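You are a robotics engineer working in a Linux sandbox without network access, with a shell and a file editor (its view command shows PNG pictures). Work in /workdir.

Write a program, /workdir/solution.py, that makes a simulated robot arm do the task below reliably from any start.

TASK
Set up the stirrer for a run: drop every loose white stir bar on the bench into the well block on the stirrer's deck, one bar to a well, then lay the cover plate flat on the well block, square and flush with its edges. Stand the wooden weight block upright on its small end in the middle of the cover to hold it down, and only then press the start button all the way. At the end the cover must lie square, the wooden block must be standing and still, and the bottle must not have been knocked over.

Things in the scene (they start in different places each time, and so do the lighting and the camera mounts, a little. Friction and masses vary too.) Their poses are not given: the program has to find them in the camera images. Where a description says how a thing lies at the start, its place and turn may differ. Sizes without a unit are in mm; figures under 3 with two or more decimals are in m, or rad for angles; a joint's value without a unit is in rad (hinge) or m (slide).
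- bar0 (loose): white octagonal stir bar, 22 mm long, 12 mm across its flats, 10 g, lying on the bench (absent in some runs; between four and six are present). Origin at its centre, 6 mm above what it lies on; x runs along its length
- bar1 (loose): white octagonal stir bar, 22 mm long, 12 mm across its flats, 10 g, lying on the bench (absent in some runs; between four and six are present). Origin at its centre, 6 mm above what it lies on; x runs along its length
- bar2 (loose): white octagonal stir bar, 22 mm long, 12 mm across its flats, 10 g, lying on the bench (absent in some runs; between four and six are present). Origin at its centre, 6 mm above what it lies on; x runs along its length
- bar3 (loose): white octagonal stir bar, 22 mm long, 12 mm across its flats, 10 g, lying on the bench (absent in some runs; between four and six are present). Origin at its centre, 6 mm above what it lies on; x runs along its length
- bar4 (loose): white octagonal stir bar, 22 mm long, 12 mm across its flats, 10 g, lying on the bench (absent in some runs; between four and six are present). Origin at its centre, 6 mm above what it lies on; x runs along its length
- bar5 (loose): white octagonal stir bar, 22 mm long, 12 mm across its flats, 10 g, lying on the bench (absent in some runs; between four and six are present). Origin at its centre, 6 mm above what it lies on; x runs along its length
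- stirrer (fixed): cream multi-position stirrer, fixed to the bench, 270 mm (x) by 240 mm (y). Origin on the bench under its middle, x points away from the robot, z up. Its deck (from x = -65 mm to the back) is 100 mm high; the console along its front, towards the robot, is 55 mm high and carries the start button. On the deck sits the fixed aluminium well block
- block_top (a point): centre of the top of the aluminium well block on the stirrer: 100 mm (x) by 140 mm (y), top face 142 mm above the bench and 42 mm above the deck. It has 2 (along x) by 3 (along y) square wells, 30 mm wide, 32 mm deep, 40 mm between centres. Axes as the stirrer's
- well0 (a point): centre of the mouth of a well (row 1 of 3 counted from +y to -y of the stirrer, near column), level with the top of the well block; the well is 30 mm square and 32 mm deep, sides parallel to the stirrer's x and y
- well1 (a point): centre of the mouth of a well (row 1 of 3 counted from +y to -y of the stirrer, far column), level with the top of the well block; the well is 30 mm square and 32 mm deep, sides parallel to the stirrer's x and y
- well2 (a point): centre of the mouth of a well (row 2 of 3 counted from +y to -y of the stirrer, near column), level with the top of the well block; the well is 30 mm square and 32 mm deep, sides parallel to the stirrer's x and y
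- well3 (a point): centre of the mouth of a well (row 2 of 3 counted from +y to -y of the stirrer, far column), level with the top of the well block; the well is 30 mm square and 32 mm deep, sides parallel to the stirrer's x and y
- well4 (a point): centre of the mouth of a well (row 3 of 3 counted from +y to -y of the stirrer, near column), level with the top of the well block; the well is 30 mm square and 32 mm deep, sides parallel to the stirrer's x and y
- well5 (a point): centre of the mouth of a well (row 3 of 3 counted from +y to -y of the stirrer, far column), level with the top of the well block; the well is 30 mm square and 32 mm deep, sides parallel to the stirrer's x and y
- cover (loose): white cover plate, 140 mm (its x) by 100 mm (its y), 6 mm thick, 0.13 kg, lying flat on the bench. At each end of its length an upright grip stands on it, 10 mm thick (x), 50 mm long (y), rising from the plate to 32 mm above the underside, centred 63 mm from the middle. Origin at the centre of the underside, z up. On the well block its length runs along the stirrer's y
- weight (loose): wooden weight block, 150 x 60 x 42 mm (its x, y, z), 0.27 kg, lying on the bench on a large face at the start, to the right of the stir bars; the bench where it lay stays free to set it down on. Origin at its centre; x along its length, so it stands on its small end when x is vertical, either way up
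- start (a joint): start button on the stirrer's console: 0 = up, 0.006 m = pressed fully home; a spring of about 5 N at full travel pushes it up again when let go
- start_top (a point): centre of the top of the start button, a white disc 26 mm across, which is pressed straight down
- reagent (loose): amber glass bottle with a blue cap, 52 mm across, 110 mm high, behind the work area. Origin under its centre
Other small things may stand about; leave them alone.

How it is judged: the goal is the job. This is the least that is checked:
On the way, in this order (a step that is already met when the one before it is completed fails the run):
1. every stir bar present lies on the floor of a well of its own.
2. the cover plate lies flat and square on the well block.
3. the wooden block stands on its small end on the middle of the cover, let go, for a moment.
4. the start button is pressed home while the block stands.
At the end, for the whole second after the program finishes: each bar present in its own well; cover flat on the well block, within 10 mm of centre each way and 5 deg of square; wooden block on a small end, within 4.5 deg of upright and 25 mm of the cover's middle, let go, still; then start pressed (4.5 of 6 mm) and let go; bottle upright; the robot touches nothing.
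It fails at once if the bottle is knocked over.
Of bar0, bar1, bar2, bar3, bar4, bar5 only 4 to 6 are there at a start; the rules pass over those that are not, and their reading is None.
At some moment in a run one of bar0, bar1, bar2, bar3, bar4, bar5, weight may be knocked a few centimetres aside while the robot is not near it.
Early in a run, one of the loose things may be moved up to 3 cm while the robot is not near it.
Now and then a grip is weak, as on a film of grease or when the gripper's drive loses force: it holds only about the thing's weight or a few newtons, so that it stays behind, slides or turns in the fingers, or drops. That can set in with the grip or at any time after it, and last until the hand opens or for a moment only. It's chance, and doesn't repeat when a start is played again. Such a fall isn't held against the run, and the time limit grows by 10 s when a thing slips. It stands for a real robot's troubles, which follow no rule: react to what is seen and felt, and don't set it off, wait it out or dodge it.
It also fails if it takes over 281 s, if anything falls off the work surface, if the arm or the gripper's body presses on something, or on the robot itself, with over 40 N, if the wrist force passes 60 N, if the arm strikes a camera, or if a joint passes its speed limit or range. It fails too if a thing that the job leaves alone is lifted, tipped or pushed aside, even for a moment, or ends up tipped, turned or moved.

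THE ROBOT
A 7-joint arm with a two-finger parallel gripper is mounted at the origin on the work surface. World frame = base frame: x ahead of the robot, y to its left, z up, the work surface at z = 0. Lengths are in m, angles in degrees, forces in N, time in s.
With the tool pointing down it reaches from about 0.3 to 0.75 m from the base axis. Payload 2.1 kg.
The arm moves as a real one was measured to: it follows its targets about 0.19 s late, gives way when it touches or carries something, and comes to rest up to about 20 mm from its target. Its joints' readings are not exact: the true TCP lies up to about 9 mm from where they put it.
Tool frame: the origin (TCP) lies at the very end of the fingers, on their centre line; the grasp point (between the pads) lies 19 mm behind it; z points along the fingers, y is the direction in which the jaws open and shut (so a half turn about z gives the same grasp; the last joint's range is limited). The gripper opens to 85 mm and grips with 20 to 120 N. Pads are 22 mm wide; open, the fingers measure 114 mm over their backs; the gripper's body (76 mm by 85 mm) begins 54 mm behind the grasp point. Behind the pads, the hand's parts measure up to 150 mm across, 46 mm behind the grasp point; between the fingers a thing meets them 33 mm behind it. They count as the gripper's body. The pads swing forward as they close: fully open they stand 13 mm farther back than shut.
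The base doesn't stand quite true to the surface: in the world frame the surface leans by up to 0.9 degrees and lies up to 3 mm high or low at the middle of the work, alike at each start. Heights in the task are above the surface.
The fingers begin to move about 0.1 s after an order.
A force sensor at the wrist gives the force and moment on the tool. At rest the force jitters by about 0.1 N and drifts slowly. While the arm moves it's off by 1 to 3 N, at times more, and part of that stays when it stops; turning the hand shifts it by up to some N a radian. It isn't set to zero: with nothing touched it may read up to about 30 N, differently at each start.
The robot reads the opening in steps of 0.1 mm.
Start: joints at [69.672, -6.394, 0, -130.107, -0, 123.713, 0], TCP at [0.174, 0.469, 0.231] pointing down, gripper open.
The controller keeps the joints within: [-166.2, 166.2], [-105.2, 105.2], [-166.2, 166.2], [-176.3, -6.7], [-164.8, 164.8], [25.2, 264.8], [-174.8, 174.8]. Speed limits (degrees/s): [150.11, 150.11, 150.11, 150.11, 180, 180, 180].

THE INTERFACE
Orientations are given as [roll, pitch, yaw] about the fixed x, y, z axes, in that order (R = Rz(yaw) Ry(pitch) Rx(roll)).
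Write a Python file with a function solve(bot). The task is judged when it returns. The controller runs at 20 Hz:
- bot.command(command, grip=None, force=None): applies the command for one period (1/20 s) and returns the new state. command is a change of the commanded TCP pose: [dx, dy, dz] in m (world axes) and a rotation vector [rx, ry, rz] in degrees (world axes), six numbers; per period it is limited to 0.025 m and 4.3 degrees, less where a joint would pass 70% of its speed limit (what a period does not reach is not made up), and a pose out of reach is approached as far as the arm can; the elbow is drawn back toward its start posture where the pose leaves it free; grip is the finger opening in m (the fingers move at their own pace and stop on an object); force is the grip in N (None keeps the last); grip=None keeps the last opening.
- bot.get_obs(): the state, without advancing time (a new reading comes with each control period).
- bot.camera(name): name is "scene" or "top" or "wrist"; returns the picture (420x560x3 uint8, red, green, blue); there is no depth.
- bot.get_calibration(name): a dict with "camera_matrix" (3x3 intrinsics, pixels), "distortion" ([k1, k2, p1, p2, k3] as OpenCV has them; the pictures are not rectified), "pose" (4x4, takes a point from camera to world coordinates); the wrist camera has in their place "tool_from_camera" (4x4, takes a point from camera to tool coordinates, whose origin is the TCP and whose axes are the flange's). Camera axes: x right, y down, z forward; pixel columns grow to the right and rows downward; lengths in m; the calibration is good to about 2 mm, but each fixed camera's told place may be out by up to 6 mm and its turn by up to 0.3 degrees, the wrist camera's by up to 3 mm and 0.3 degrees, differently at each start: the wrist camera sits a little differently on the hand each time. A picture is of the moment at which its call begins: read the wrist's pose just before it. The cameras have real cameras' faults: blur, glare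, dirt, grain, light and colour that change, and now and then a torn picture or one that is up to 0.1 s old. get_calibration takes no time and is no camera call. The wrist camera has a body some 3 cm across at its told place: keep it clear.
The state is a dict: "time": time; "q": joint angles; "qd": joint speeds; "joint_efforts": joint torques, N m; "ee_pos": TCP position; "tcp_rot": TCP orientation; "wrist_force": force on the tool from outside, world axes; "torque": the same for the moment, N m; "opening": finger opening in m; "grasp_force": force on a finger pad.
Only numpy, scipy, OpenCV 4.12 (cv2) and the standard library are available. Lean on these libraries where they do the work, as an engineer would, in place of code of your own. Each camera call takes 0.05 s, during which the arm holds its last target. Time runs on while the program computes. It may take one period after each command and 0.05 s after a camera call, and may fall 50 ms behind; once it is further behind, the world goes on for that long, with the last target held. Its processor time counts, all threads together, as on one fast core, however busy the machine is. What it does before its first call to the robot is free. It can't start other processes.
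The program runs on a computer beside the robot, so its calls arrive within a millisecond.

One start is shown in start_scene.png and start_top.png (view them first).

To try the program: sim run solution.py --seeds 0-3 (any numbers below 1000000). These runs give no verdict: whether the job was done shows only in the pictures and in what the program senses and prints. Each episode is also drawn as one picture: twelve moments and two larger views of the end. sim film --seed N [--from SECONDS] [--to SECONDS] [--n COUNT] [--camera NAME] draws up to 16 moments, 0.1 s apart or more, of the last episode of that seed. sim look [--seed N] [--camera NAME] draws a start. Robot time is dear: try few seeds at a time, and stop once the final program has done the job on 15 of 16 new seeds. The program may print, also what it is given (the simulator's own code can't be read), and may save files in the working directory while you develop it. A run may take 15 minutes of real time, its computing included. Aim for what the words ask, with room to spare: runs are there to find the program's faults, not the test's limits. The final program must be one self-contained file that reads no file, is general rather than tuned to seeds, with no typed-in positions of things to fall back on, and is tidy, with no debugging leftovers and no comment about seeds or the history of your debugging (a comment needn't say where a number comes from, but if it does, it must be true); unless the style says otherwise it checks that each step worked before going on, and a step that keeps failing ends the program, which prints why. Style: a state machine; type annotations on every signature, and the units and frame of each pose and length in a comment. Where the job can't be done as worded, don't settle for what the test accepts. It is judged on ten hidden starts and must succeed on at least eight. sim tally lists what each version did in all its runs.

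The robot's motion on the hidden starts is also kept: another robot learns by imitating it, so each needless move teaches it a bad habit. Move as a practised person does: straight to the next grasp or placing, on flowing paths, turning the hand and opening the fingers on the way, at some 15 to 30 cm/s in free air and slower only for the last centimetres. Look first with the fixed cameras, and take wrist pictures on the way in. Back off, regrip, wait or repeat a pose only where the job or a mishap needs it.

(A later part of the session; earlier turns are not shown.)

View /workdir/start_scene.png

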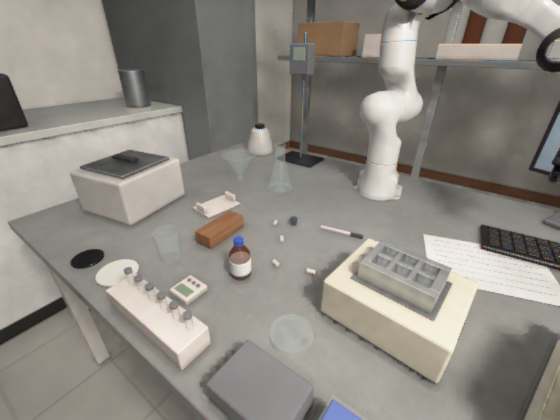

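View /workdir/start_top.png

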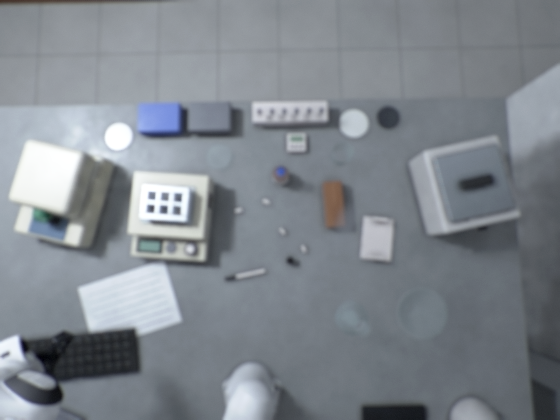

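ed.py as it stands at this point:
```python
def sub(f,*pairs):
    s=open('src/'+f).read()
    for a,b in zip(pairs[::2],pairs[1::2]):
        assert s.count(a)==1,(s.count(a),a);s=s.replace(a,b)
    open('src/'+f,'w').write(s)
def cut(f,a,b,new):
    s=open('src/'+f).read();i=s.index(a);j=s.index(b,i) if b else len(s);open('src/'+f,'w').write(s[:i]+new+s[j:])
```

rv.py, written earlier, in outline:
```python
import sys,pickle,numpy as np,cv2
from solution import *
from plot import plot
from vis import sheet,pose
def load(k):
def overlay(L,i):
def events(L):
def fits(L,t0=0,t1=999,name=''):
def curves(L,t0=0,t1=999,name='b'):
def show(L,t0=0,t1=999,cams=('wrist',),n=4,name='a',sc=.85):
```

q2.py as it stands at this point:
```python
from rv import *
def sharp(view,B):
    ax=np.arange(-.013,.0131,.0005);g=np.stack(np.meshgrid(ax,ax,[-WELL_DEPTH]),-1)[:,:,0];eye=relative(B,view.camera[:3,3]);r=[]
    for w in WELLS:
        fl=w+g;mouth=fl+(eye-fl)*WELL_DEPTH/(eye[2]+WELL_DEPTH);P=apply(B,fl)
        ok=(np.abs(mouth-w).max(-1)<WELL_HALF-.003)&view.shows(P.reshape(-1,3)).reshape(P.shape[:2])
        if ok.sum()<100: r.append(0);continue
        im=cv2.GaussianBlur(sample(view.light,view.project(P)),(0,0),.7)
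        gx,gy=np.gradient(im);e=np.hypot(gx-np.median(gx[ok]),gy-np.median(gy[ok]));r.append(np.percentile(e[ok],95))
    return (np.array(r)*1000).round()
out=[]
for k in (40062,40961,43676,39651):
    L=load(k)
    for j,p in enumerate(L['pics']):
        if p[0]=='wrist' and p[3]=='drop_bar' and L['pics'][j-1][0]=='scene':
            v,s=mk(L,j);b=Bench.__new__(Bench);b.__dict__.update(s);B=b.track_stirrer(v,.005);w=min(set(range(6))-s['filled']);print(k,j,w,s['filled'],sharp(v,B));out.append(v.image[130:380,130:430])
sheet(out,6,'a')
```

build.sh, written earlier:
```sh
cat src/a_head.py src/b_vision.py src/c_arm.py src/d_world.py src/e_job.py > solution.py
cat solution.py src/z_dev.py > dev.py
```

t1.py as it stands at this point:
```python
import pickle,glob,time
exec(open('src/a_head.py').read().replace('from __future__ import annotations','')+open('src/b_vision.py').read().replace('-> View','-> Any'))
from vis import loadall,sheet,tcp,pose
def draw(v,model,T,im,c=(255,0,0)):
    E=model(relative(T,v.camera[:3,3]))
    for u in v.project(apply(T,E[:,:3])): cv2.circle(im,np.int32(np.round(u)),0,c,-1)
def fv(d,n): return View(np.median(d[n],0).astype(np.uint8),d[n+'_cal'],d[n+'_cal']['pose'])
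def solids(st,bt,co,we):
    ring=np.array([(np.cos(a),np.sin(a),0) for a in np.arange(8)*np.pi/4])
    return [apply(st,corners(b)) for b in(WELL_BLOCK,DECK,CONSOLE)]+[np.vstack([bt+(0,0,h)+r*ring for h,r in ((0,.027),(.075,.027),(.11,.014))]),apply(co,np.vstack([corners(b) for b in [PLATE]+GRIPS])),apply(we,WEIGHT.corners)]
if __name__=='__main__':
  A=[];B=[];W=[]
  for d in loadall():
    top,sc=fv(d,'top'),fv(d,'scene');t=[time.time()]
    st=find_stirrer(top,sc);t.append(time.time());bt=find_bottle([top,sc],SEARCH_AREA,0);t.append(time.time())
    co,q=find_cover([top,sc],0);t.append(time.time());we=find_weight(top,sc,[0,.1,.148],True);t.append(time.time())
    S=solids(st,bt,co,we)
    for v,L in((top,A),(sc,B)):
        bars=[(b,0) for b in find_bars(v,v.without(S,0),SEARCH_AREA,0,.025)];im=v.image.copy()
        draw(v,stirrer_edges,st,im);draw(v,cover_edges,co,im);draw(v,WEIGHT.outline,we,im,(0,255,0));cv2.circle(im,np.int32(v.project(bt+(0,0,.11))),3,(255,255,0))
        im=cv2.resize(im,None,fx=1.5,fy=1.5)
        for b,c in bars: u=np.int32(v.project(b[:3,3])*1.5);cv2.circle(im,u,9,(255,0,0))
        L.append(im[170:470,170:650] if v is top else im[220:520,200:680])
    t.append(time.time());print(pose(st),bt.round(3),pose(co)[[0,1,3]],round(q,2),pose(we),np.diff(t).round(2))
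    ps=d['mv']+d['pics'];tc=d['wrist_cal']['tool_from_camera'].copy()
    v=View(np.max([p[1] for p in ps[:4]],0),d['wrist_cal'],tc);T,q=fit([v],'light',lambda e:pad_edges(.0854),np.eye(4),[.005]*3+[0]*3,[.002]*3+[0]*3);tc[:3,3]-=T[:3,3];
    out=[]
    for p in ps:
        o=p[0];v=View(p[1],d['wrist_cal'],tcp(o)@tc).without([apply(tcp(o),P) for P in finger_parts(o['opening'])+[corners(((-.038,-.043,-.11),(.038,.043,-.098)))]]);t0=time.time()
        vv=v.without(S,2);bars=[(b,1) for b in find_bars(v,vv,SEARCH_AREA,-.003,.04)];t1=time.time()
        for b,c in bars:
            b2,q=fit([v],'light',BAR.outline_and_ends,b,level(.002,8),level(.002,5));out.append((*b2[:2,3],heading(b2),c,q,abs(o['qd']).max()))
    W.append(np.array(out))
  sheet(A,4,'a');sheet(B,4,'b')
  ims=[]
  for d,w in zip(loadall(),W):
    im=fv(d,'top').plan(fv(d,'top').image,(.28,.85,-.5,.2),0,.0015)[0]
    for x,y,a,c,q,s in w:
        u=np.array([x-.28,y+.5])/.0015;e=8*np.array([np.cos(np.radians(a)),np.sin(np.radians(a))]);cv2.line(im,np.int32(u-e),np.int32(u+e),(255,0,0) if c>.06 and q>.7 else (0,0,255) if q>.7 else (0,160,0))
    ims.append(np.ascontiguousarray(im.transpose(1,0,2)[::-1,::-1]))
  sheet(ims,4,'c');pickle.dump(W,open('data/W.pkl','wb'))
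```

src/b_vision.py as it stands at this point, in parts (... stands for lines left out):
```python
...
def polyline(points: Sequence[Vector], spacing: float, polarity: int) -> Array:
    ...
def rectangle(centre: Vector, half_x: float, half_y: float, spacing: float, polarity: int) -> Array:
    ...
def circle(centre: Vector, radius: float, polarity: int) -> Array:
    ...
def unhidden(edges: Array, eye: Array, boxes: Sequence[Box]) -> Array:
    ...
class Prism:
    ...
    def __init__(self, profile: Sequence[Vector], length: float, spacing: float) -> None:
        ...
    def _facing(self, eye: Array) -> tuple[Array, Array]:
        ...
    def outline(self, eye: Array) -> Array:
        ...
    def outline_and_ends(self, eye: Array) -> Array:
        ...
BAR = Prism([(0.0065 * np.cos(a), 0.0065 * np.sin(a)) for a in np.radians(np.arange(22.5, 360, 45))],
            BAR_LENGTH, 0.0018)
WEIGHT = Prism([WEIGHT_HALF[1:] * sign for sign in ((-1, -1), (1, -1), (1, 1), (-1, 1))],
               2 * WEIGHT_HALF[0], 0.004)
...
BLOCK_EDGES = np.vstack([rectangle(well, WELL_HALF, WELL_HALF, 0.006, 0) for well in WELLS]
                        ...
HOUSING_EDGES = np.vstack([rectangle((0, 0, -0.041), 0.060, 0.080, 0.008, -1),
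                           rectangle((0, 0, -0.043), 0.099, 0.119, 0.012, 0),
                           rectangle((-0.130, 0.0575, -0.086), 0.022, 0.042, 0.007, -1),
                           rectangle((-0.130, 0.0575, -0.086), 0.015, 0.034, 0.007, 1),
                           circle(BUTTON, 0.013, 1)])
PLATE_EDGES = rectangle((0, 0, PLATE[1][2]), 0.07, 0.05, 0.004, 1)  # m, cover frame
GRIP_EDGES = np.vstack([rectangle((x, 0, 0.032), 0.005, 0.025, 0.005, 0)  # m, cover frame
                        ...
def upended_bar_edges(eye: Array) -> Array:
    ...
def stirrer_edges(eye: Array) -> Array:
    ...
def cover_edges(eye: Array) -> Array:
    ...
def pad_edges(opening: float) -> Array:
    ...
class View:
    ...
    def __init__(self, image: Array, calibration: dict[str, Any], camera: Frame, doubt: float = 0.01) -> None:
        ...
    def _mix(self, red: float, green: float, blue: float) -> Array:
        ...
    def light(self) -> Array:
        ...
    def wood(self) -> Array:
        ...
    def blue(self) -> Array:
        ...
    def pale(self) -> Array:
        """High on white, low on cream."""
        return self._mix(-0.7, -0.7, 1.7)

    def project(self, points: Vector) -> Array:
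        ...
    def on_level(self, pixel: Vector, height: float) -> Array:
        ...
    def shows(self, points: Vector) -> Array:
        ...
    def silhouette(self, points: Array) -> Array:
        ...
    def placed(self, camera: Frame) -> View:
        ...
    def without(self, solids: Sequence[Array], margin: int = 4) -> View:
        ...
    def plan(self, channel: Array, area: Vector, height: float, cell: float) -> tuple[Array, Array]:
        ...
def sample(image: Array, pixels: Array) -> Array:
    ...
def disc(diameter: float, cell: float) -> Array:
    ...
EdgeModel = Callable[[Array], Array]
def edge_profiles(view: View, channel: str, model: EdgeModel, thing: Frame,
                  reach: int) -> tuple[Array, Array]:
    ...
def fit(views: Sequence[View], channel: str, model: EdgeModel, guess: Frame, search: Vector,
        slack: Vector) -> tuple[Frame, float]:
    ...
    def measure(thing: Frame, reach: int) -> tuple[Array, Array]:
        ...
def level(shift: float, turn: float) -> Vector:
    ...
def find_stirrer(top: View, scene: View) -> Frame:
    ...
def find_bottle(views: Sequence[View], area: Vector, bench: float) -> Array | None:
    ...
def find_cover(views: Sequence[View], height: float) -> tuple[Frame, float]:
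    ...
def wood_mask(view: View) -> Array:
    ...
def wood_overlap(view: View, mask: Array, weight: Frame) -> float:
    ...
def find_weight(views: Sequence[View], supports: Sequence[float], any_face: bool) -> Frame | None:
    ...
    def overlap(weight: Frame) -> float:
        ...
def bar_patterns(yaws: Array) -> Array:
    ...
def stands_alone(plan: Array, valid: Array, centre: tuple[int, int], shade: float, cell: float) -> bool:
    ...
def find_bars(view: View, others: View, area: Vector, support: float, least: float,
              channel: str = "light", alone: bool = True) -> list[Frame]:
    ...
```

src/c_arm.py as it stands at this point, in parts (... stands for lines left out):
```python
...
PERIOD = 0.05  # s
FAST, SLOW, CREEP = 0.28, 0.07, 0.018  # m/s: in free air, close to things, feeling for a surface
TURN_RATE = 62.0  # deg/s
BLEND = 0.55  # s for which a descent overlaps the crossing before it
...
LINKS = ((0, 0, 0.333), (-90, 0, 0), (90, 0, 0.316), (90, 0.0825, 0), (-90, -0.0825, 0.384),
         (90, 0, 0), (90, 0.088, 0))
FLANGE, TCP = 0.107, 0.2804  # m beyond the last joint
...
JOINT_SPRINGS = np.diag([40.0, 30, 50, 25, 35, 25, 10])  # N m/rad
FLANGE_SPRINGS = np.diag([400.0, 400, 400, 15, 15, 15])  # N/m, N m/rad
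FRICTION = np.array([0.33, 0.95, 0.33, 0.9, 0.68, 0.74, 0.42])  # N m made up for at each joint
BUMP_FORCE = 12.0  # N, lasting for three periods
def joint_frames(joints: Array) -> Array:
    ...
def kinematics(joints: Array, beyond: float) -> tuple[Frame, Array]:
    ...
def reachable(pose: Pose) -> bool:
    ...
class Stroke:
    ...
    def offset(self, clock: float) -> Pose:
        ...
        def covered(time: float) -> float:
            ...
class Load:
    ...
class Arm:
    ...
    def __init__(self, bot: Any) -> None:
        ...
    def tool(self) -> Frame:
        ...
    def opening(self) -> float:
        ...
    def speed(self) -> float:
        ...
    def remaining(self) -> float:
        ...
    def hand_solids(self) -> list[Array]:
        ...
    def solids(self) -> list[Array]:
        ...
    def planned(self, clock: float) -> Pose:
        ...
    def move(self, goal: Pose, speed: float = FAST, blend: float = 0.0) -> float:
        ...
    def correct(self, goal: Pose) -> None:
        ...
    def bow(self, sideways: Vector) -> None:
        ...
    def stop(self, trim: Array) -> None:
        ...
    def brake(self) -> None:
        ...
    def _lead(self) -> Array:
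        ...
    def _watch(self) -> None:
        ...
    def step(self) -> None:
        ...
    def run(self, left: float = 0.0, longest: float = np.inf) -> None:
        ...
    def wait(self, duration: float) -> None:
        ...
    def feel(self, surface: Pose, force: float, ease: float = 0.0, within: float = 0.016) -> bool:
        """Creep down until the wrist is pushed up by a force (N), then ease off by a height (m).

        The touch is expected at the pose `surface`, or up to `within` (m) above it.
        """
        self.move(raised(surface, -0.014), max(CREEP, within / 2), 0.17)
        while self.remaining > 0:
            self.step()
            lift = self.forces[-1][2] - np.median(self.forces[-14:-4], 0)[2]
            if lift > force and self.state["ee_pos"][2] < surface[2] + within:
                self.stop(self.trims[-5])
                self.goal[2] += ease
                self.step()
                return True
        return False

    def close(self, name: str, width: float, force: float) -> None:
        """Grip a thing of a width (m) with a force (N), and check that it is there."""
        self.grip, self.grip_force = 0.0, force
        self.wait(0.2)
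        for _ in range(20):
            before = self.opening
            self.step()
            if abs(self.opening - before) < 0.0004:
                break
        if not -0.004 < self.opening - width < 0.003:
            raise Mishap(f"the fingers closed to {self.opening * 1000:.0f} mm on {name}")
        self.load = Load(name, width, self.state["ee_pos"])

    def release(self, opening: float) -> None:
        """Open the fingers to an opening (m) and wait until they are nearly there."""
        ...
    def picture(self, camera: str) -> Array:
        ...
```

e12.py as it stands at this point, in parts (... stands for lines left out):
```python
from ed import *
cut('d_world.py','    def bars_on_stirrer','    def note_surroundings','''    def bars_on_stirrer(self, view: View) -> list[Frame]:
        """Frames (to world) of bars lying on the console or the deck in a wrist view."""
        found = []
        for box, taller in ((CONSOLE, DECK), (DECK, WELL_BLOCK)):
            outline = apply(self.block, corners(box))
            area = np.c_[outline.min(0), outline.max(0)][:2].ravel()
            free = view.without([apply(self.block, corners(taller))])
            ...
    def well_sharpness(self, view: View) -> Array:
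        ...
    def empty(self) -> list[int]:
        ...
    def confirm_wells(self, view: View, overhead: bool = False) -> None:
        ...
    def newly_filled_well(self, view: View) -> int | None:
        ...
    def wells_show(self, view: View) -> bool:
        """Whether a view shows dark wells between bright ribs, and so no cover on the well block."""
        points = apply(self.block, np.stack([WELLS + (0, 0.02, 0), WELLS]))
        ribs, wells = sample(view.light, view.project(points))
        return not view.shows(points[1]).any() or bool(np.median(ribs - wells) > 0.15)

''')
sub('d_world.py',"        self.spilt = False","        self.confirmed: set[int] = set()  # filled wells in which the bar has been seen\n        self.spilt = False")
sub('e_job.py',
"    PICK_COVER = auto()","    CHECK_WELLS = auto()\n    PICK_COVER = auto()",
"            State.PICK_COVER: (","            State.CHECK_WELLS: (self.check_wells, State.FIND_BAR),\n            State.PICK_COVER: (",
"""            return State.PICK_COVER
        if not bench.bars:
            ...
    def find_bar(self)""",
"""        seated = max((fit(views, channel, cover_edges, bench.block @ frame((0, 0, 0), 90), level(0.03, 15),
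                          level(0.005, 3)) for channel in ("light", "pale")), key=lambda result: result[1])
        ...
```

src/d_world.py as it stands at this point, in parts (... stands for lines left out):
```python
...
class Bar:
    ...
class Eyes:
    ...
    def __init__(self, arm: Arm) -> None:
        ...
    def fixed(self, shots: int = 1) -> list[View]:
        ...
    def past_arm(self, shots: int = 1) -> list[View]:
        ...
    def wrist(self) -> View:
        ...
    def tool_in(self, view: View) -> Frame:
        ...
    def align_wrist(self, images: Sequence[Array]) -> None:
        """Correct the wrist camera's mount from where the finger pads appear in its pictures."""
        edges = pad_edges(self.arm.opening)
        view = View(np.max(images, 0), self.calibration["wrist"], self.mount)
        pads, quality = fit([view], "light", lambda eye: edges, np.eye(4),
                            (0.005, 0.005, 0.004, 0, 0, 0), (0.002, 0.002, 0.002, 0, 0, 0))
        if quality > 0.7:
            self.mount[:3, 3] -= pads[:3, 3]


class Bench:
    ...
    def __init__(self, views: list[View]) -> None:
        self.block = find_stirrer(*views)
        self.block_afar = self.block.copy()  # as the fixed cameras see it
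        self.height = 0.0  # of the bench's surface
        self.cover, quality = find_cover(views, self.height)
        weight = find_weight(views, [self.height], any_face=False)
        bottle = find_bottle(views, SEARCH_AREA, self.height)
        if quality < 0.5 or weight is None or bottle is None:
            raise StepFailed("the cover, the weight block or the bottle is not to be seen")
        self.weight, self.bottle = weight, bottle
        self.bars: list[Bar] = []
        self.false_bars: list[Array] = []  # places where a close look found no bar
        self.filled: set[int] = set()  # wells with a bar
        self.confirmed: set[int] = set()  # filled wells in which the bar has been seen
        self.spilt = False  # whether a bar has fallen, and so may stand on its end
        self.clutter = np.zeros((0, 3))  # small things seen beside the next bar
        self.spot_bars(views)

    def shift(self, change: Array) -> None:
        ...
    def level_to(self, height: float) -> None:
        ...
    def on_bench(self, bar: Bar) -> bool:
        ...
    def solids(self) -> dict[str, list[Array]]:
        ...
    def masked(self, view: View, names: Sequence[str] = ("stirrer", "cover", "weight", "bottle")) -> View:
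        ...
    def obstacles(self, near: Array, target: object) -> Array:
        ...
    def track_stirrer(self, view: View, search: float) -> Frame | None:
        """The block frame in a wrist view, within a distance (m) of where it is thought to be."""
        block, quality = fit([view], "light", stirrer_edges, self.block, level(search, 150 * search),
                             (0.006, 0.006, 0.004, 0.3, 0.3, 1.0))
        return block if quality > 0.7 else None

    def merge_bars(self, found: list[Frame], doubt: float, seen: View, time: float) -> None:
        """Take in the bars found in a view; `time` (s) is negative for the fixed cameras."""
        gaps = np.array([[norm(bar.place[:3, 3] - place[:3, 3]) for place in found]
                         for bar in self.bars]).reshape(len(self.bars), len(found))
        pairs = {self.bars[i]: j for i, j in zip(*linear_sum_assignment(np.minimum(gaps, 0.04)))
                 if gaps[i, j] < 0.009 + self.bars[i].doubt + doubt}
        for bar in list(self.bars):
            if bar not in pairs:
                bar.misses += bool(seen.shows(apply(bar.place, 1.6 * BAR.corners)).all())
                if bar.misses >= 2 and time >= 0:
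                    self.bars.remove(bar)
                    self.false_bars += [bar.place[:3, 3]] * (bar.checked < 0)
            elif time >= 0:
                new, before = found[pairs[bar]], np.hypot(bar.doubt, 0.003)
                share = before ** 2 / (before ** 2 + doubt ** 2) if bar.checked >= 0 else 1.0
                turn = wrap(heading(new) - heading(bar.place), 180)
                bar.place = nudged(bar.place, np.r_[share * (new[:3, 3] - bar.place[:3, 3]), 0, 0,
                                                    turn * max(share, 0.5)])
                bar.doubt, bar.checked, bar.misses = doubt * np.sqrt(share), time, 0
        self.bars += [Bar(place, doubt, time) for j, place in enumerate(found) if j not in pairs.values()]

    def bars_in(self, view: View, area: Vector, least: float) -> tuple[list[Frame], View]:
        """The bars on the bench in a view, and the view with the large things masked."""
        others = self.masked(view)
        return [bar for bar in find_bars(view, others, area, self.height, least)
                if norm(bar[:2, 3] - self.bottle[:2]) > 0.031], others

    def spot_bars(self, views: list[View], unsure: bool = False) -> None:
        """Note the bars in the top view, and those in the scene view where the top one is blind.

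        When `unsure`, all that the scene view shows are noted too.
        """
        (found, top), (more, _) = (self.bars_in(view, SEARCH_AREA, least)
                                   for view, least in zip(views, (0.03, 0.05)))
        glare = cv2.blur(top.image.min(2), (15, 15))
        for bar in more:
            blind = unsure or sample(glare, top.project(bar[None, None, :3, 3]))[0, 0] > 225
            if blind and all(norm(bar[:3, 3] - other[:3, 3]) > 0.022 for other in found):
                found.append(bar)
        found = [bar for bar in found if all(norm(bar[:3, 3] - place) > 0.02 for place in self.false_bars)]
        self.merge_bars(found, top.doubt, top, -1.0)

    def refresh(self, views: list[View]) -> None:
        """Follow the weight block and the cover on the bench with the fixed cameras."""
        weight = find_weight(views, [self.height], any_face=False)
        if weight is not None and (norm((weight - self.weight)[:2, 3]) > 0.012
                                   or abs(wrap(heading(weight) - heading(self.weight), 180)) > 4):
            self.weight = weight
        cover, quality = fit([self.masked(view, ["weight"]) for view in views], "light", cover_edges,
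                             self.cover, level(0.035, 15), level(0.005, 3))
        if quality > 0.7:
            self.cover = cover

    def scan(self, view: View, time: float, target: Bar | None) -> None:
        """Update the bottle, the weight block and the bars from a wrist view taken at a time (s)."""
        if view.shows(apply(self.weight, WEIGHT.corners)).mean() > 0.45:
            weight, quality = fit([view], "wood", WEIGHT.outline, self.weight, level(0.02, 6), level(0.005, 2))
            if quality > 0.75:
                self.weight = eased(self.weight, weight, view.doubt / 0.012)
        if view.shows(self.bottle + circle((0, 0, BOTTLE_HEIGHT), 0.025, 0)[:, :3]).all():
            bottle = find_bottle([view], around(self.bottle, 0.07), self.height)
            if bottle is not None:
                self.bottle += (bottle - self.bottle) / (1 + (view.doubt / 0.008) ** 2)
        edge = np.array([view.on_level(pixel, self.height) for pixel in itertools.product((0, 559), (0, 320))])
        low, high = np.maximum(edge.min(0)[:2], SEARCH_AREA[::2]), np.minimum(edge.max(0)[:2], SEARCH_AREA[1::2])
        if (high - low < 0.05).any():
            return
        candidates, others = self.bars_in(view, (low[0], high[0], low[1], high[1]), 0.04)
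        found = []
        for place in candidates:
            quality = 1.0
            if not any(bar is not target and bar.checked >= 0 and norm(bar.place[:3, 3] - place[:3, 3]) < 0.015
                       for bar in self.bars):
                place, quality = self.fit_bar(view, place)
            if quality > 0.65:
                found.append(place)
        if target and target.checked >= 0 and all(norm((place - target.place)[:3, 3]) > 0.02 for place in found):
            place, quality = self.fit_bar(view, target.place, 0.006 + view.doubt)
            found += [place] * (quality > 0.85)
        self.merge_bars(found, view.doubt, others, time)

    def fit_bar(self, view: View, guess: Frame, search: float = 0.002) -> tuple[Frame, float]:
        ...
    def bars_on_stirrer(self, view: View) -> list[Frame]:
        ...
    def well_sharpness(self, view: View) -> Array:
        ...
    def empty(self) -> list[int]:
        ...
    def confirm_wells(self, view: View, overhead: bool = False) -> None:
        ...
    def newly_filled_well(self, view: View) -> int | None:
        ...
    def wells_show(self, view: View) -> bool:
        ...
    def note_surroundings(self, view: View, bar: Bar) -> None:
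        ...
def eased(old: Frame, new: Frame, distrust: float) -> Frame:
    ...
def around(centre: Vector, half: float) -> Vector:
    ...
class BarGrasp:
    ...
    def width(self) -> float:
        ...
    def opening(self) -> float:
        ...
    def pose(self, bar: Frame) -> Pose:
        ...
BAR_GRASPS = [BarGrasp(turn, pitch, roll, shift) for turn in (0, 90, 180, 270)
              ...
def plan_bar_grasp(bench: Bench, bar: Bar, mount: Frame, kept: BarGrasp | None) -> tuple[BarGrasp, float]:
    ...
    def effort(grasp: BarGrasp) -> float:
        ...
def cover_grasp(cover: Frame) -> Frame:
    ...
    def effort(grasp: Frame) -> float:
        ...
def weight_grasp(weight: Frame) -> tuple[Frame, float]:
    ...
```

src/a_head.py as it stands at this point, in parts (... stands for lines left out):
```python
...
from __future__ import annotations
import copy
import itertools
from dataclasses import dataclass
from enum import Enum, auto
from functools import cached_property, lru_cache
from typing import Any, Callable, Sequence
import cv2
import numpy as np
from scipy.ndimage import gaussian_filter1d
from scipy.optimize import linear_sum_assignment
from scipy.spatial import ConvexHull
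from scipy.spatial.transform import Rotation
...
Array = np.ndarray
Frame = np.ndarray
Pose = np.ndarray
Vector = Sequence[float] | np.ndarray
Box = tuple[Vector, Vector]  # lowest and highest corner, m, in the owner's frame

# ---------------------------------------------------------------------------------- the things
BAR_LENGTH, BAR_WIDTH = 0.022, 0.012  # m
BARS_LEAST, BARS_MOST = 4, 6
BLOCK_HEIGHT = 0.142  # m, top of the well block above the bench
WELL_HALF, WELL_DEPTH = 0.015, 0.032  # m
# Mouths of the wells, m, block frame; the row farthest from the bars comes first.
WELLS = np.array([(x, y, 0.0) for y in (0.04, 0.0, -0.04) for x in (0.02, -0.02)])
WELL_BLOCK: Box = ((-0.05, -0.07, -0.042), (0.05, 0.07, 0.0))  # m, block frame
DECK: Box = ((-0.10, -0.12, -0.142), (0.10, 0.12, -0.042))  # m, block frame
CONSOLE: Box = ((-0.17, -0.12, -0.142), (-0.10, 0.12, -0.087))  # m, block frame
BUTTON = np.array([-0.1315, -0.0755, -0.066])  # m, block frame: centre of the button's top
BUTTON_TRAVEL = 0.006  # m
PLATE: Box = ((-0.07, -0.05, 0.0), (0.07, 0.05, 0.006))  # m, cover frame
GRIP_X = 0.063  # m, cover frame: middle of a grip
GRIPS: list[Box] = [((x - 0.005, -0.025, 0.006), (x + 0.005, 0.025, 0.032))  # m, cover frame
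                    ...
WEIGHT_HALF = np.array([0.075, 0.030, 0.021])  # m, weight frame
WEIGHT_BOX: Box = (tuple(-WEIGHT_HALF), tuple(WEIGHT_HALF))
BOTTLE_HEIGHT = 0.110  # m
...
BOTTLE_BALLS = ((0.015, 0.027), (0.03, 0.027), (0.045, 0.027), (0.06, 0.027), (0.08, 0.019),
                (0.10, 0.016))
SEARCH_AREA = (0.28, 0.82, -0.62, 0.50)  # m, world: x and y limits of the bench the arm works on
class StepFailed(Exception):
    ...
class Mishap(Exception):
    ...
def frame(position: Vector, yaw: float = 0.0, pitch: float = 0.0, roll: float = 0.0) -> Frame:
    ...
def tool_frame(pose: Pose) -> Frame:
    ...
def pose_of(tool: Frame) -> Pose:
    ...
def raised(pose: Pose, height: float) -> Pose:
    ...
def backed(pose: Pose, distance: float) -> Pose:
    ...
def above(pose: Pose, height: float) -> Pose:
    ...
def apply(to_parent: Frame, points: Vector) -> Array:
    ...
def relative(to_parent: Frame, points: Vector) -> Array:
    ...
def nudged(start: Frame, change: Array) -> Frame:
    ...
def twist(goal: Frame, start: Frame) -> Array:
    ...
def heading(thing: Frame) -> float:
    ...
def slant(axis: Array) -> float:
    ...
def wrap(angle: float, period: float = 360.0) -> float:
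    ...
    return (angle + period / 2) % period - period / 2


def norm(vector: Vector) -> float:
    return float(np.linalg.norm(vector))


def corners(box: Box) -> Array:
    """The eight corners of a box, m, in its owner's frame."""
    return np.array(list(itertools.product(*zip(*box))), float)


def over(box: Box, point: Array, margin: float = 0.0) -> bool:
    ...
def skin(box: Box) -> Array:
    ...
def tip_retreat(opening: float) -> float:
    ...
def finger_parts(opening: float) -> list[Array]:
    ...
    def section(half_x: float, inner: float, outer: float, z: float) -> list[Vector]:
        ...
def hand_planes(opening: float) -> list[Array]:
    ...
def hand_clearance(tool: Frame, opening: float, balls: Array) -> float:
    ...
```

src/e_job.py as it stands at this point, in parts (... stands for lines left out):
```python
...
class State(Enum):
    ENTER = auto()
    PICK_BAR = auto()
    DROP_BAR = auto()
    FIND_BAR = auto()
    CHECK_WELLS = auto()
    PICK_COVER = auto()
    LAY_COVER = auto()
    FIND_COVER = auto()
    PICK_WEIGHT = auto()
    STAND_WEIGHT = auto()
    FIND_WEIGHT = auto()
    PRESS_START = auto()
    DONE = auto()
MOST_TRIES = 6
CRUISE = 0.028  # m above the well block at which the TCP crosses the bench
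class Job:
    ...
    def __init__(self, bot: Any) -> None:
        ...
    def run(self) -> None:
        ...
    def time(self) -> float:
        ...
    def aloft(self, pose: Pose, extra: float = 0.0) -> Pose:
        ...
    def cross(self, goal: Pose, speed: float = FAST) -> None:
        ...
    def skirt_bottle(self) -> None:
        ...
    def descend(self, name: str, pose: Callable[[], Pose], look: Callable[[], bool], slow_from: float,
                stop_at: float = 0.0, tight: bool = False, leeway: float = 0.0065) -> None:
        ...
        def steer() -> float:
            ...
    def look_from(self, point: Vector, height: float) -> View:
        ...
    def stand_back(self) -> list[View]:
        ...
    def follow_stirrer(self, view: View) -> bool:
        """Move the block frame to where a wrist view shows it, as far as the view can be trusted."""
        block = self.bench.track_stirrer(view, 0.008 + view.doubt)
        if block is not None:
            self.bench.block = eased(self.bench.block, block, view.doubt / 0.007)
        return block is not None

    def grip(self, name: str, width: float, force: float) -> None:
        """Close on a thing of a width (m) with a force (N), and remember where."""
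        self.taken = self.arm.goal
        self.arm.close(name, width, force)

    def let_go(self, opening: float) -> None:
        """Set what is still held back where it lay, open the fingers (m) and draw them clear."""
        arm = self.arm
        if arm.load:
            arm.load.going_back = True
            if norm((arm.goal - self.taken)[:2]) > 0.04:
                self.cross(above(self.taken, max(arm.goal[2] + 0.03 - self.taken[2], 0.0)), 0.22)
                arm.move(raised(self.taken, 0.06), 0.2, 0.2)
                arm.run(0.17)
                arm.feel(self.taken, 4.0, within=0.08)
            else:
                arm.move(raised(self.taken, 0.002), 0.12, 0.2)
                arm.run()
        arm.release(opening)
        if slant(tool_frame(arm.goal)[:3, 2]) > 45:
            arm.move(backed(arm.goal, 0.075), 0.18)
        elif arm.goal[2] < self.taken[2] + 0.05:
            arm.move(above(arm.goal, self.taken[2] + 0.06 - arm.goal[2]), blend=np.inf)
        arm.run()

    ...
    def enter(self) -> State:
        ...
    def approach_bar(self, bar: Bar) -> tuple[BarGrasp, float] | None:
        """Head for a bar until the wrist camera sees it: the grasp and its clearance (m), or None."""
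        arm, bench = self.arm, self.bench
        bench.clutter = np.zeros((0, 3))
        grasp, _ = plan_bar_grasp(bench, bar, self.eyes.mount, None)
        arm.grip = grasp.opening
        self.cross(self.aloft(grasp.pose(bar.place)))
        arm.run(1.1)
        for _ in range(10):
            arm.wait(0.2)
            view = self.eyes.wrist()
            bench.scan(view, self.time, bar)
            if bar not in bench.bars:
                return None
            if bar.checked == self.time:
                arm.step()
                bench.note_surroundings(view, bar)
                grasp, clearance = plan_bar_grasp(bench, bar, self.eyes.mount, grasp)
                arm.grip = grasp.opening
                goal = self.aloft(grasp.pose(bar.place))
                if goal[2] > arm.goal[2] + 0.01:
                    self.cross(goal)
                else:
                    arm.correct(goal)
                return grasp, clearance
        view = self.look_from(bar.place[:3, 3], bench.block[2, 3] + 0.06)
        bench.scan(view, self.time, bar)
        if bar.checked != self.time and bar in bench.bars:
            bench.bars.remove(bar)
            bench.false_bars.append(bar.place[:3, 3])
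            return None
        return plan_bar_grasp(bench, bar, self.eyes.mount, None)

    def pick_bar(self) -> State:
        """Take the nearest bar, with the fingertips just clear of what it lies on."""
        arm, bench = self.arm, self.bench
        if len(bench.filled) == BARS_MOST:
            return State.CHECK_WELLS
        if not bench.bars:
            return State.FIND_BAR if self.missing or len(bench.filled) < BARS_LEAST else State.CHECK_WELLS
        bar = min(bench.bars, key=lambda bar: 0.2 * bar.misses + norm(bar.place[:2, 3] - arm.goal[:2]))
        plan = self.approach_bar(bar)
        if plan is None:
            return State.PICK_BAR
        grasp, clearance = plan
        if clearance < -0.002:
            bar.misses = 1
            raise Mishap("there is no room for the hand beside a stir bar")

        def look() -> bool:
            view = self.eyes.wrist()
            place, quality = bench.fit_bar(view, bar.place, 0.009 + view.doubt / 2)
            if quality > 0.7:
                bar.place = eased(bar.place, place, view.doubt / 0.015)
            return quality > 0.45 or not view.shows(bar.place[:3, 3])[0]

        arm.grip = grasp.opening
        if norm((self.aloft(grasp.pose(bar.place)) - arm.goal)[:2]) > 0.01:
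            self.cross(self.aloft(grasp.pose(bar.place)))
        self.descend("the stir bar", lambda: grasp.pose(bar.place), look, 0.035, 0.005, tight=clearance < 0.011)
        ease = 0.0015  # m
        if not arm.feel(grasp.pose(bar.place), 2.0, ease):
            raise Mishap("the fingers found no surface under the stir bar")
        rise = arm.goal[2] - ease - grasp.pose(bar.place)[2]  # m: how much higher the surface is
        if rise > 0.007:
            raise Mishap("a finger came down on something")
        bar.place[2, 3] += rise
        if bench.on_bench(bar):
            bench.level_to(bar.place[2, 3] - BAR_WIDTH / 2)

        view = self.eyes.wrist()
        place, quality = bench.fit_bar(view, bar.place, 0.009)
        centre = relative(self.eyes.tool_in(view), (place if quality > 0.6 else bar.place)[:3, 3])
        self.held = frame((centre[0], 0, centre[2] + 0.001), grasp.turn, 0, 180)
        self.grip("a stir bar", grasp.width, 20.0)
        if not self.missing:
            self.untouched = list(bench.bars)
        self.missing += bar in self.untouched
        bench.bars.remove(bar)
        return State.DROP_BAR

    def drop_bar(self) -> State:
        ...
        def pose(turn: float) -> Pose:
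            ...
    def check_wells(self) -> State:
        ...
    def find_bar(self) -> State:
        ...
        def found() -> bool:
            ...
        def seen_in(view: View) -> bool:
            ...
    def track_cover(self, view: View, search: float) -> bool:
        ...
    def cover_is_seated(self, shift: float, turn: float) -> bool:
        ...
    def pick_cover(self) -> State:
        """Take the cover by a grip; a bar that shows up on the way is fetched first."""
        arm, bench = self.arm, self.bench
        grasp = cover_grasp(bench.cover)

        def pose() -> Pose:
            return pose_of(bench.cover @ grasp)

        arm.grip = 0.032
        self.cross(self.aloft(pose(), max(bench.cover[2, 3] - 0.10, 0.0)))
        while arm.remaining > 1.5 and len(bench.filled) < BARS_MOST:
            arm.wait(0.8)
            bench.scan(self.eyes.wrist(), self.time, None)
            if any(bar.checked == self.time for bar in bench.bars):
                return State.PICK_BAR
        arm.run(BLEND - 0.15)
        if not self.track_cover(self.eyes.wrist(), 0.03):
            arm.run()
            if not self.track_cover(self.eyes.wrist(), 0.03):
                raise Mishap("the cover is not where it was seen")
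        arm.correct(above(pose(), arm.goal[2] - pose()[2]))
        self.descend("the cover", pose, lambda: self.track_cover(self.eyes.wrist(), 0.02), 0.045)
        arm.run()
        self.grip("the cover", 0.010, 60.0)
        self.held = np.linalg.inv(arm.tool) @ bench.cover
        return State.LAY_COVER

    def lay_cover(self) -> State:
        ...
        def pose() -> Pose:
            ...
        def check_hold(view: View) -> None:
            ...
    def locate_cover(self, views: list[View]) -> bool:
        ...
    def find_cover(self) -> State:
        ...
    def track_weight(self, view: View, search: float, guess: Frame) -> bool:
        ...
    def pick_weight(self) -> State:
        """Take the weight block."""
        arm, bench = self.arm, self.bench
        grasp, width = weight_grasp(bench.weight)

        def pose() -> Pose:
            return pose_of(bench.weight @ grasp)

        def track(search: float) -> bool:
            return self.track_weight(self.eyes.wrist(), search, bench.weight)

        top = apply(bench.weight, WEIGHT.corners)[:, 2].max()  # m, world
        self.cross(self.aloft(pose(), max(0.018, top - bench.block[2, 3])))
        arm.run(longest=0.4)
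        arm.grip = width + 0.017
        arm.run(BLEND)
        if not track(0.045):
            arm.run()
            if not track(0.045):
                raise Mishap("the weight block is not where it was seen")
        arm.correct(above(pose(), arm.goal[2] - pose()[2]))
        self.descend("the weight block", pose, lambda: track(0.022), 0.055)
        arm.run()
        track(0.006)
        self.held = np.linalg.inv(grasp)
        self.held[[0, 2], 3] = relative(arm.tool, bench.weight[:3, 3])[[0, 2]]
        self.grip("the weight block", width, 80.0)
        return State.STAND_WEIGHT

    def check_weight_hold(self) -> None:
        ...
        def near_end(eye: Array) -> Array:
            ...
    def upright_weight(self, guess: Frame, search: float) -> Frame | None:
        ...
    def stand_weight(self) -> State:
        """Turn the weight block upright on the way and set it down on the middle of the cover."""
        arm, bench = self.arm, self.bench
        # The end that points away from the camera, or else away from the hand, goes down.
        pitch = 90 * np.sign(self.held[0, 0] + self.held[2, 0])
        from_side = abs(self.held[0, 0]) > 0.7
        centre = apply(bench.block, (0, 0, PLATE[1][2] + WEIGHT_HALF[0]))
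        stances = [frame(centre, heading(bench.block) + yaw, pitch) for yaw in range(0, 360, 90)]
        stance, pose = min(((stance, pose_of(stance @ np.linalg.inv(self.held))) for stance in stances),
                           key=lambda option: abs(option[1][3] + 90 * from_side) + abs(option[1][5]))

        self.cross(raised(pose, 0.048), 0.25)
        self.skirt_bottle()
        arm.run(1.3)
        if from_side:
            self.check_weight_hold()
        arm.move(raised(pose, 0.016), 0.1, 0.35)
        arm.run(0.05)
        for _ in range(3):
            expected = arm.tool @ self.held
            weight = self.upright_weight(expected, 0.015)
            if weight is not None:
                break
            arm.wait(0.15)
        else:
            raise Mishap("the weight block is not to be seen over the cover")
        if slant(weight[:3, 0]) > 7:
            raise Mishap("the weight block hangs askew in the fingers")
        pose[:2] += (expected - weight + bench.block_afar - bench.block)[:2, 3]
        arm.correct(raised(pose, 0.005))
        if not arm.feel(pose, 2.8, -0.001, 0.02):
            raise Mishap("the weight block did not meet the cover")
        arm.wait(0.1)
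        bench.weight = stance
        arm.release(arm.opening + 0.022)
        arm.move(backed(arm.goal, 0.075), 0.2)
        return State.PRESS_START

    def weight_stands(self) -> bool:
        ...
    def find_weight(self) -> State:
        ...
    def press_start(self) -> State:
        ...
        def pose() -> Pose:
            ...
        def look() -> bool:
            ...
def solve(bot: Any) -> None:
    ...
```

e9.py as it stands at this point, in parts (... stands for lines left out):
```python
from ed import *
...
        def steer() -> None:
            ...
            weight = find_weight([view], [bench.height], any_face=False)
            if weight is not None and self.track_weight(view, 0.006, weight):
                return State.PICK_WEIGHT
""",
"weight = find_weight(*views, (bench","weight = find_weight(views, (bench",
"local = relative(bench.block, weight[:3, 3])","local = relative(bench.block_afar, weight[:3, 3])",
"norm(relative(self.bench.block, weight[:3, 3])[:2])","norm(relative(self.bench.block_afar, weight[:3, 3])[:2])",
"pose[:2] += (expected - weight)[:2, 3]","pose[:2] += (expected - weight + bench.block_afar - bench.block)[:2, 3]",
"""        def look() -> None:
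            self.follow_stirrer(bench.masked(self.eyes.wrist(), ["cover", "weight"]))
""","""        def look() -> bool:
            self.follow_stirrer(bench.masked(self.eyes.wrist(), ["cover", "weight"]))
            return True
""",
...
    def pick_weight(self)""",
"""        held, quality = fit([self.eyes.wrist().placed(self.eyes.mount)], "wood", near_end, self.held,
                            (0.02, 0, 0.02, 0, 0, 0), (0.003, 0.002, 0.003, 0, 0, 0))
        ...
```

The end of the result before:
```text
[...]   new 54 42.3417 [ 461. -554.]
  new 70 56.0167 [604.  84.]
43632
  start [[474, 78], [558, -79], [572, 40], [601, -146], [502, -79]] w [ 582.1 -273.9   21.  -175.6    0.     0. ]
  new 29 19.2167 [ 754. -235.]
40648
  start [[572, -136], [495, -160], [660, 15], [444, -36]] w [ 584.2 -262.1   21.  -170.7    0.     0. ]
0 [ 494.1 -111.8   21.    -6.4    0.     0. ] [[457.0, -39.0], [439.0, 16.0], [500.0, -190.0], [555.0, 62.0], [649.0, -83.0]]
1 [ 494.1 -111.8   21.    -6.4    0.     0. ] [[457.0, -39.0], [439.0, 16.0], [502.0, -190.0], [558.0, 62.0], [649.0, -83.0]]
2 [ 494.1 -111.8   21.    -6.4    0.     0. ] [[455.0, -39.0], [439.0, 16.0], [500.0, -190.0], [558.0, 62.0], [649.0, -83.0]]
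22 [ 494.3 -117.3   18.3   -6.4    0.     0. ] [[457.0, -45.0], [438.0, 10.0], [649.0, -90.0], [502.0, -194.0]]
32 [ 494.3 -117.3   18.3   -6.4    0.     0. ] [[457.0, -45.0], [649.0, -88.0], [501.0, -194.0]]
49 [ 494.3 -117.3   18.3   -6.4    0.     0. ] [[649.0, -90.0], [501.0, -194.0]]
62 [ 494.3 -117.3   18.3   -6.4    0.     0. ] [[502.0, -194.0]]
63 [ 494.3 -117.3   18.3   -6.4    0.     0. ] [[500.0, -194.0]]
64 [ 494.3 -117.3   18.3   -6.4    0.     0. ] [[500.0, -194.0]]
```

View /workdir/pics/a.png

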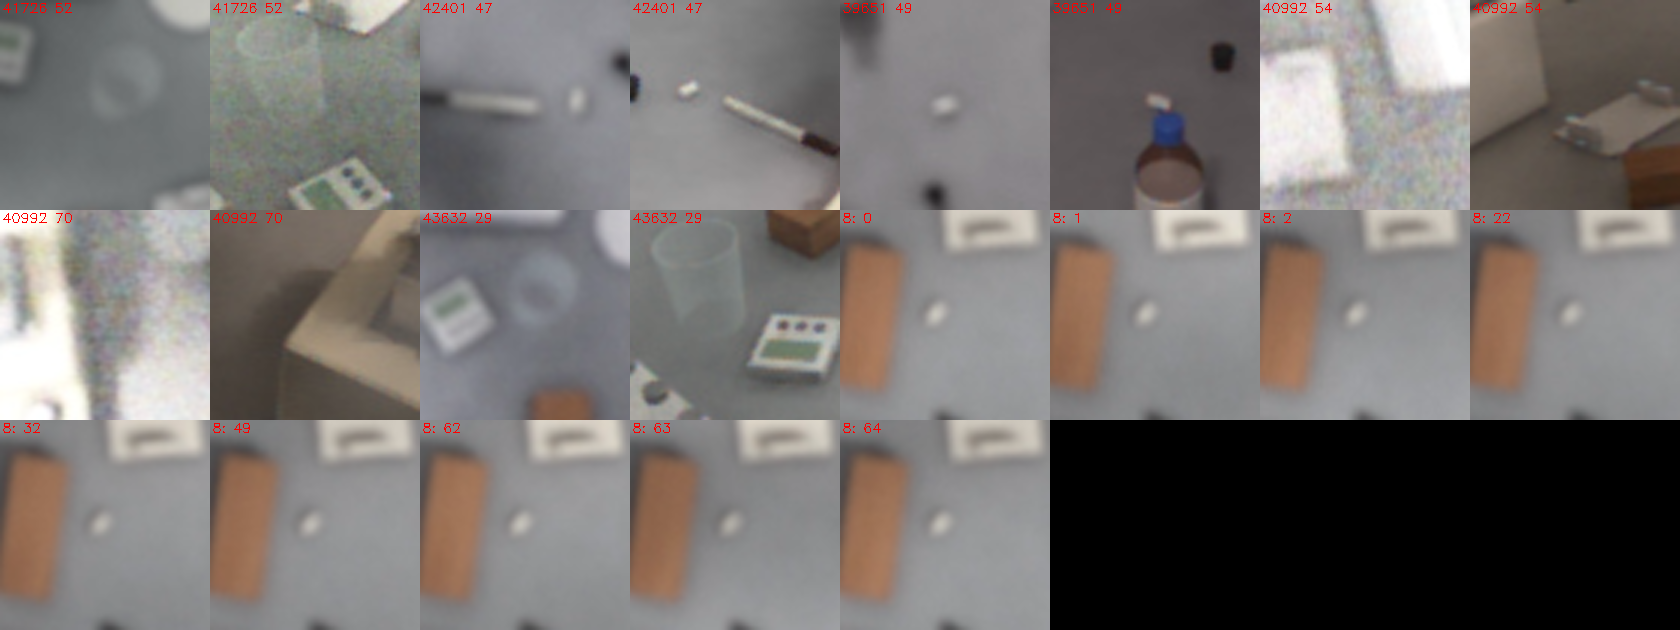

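```bash
cd /workdir && cat > e13.py <<'E'
from ed import *
sub('b_vision.py','''"""High on white, low on cream."""
        return self._mix(-0.7, -0.7, 1.7)''','''"""High on white, lower on cream and on grey."""
        return self._mix(-0.35, -0.35, 1.6)''')
sub('c_arm.py',"self.move(raised(surface, -0.014),","self.move(raised(surface, -0.024),",
'''    def close(self, name: str, width: float, force: float) -> None:
        """Grip a thing of a width (m) with a force (N), and check that it is there."""
''','''    def close(self, name: str, widths: Vector, force: float) -> float:
        """Grip a thing with a force (N); returns which of its possible widths (m) is between the jaws."""
''',
"""        if not -0.004 <""","""        width = min(widths, key=lambda width: abs(self.opening - width))
        if not -0.004 <""",
"""self.state["ee_pos"])

    def release""","""self.state["ee_pos"])
        return width

    def release""")
sub('d_world.py',
"""        for bar in list(self.bars):
            if bar not in pairs:
                bar.misses += bool(seen.shows(apply(bar.place, 1.6 * BAR.corners)).all())
                if bar.misses >= 2 and time >= 0:
""","""        fresh = [place for j, place in enumerate(found) if j not in pairs.values()]
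        for bar in list(self.bars):
            if bar not in pairs:
                gone = bool(seen.shows(apply(bar.place, 1.6 * BAR.corners)).all())
                bar.misses += gone
                if gone and any(apart(place, bar.place) < KNOCK for place in fresh):
                    self.bars.remove(bar)
                elif bar.misses >= 2 and time >= 0:
""",
"""[Bar(place, doubt, time) for j, place in enumerate(found) if j not in pairs.values()]""","""[Bar(place, doubt, time) for place in fresh]""",
"norm(bar.place[:3, 3] - place[:3, 3]) for place in found]","apart(bar.place, place) for place in found]",
"norm(bar.place[:3, 3] - place[:3, 3]) < 0.015","apart(bar.place, place) < 0.015",
"norm((place - target.place)[:3, 3]) > 0.02","apart(place, target.place) > 0.02",
"        self.spot_bars(views)\n","        self.glints: list[Frame] = []  # bar-like patches that a fixed camera showed once\n        self.spot_bars(views)\n")
cut('d_world.py','    def spot_bars','    def refresh','''    def spot_bars(self, views: list[View], unsure: bool = False) -> None:
        """Note the bars in the top view, and those in the scene view where the top one is blind.

        Once bars are known, a patch far from them all counts only when it has been seen twice.
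        When `unsure`, all that either view shows are noted.
        """
        (found, top), (more, _) = (self.bars_in(view, SEARCH_AREA, least)
                                   for view, least in zip(views, (0.03, 0.05)))
        glare = cv2.blur(top.image.min(2), (15, 15))
        found += [place for place in more if all(apart(place, other) > 0.022 for other in found)
                  and (unsure or sample(glare, top.project(place[None, None, :3, 3]))[0, 0] > 225)]
        found = [place for place in found if all(norm(place[:3, 3] - other) > 0.02 for other in self.false_bars)]
        if (self.bars or self.filled) and not unsure:
            earlier, self.glints = self.glints, self.glints + found
            found = [place for place in found if any(apart(place, bar.place) < KNOCK for bar in self.bars)
                     or any(apart(place, other) < 0.012 for other in earlier)
                     or any(0 < apart(place, other) < 0.015 for other in more)]
        self.merge_bars(found, top.doubt, top, -1.0)

''')
sub('a_head.py',"def corners(box","""def apart(one: Frame, other: Frame) -> float:
    \"\"\"Distance (m) between the origins of two frames with the same parent.\"\"\"
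    return norm(one[:3, 3] - other[:3, 3])


def corners(box""",
"BARS_LEAST, BARS_MOST = 4, 6\n","BARS_LEAST, BARS_MOST = 4, 6\nKNOCK = 0.07  # m: how far a thing may be knocked aside\n")
cut('e_job.py','    def grip(self','    def let_go','''    def grip(self, name: str, widths: Vector, force: float) -> float:
        """Close on a thing with a force (N) and remember where; returns which width (m) it has."""
        self.taken = self.arm.goal
        return self.arm.close(name, widths, force)

''')
sub('e_job.py',
"""        self.held = frame((centre[0], 0, centre[2] + 0.001), grasp.turn, 0, 180)
        self.grip("a stir bar", grasp.width, 20.0)
""","""        width = self.grip("a stir bar", (BAR_WIDTH, BAR_LENGTH), 20.0)
        self.held = frame((centre[0], 0, centre[2] + 0.001), 90 * (width == BAR_LENGTH), 0, 180)
""",
'"the cover", 0.010, 60.0','"the cover", [0.010], 60.0','"the weight block", width, 80.0','"the weight block", [width], 80.0',
"""            if quality > 0.7:
                bar.place = eased(bar.place, place, view.doubt / 0.015)
""","""            if quality > 0.7:
                bar.place = eased(bar.place, place, view.doubt / 0.015)
            elif (wider := bench.fit_bar(view, bar.place, 0.028))[1] > 0.85:
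                bar.place, quality = wider
""",
"centre = apply(bench.block, (0, 0, PLATE[1][2] + WEIGHT_HALF[0]))","centre = apply(bench.block_afar, (0, 0, PLATE[1][2] + WEIGHT_HALF[0]))",
"(expected - weight + bench.block_afar - bench.block)[:2, 3]","(expected - weight)[:2, 3]",
"""        if bar not in bench.bars:
                return None""","""        if bar not in bench.bars:
                return None""")
E
python3 e13.py; sh build.sh; cat > q2.py <<'E'
from rv import *
import rv
for k in (40062,43676,43158,40992,43632):
    L=load(k)
    for j,p in enumerate(L['pics'][:100]):
        if p[0]=='wrist' and (p[3]=='find_bar'):
            v,s=mk(L,j);b=Bench.__new__(Bench);b.__dict__.update(s);b.spilt=True;B=b.track_stirrer(v,.01);b.block=B if B is not None else b.block
            r=[np.round(pose(np.linalg.inv(b.block)@x)[:4]).tolist() for x in b.bars_on_stirrer(v)]
            if r:print(k,j,p[3],r)
    print(k,[round(1000*f[5][2,3]) for f in L['fits'] if f[1]=='stirrer_edges'][3:],[e[1] for e in L['ev'] if 'feel' in e[1]][-1])
E
python3 q2.py
```

```text
40062 42 find_bar [[32.0, -93.0, -35.0, -34.0]]
40062 [141, 138, 139, 139, 140, 137, 137, 138, 138, 138, 139, 138, 139, 139, 139, 139, 138, 138, 140] feel True at [0.6132 0.2607 0.217 ] dz -1.3
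43676 29 find_bar [[-75.0, 7.0, -36.0, 7.0]]
43676 30 find_bar [[-74.0, 8.0, -33.0, -0.0]]
43676 [140, 137, 139, 139, 137, 140, 139, 138, 139, 139, 138, 139, 139, 138, 140, 141, 140, 136, 137, 140] feel True at [0.5918 0.2525 0.2105] dz -0.7
43158 56 find_bar [[-126.0, 104.0, -81.0, 4.0]]
43158 58 find_bar [[2.0, -81.0, -36.0, 2.0]]
43158 60 find_bar [[-118.0, 12.0, -80.0, -25.0]]
43158 84 find_bar [[2.0, -81.0, -36.0, 3.0]]
43158 86 find_bar [[-127.0, 105.0, -81.0, 2.0], [-117.0, 12.0, -80.0, -24.0]]
43158 99 find_bar [[2.0, -80.0, -36.0, 3.0]]
43158 [139, 139, 139, 139, 139, 140, 141, 139, 141, 136, 138, 138, 139, 137, 138, 138, 141, 140, 140, 142, 136, 138, 138, 138, 138, 137, 138, 137, 138, 140, 140, 140, 140, 140, 140, 138, 137, 140, 140, 140, 140, 140, 140, 138, 137, 140, 140, 140, 140, 140, 140, 138, 137, 140, 140, 140, 140, 140, 140, 137, 137, 140, 140, 140, 140, 140, 140, 138, 137, 140, 140, 140, 140] feel True at [ 0.4943 -0.1949  0.0013] dz -1.8
40992 92 find_bar [[-120.0, 104.0, -79.0, -2.0]]
40992 93 find_bar [[-119.0, 101.0, -79.0, 4.0], [-51.0, -80.0, -36.0, -56.0]]
40992 [140, 140, 140, 141, 139, 139, 141, 141, 141, 141, 141, 141, 141, 141, 136, 139, 139, 140, 139, 139, 139, 139, 139, 139, 139, 141, 138] feel True at [0.5718 0.137  0.0993] dz 0.1
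43632 38 find_bar [[26.0, -100.0, -35.0, -63.0]]
43632 [139, 141, 140, 138, 138, 138, 137, 136, 136, 136, 137, 138, 137, 137, 137, 138, 138, 136, 140] feel True at [0.6168 0.2457 0.2112] dz -3.9
```

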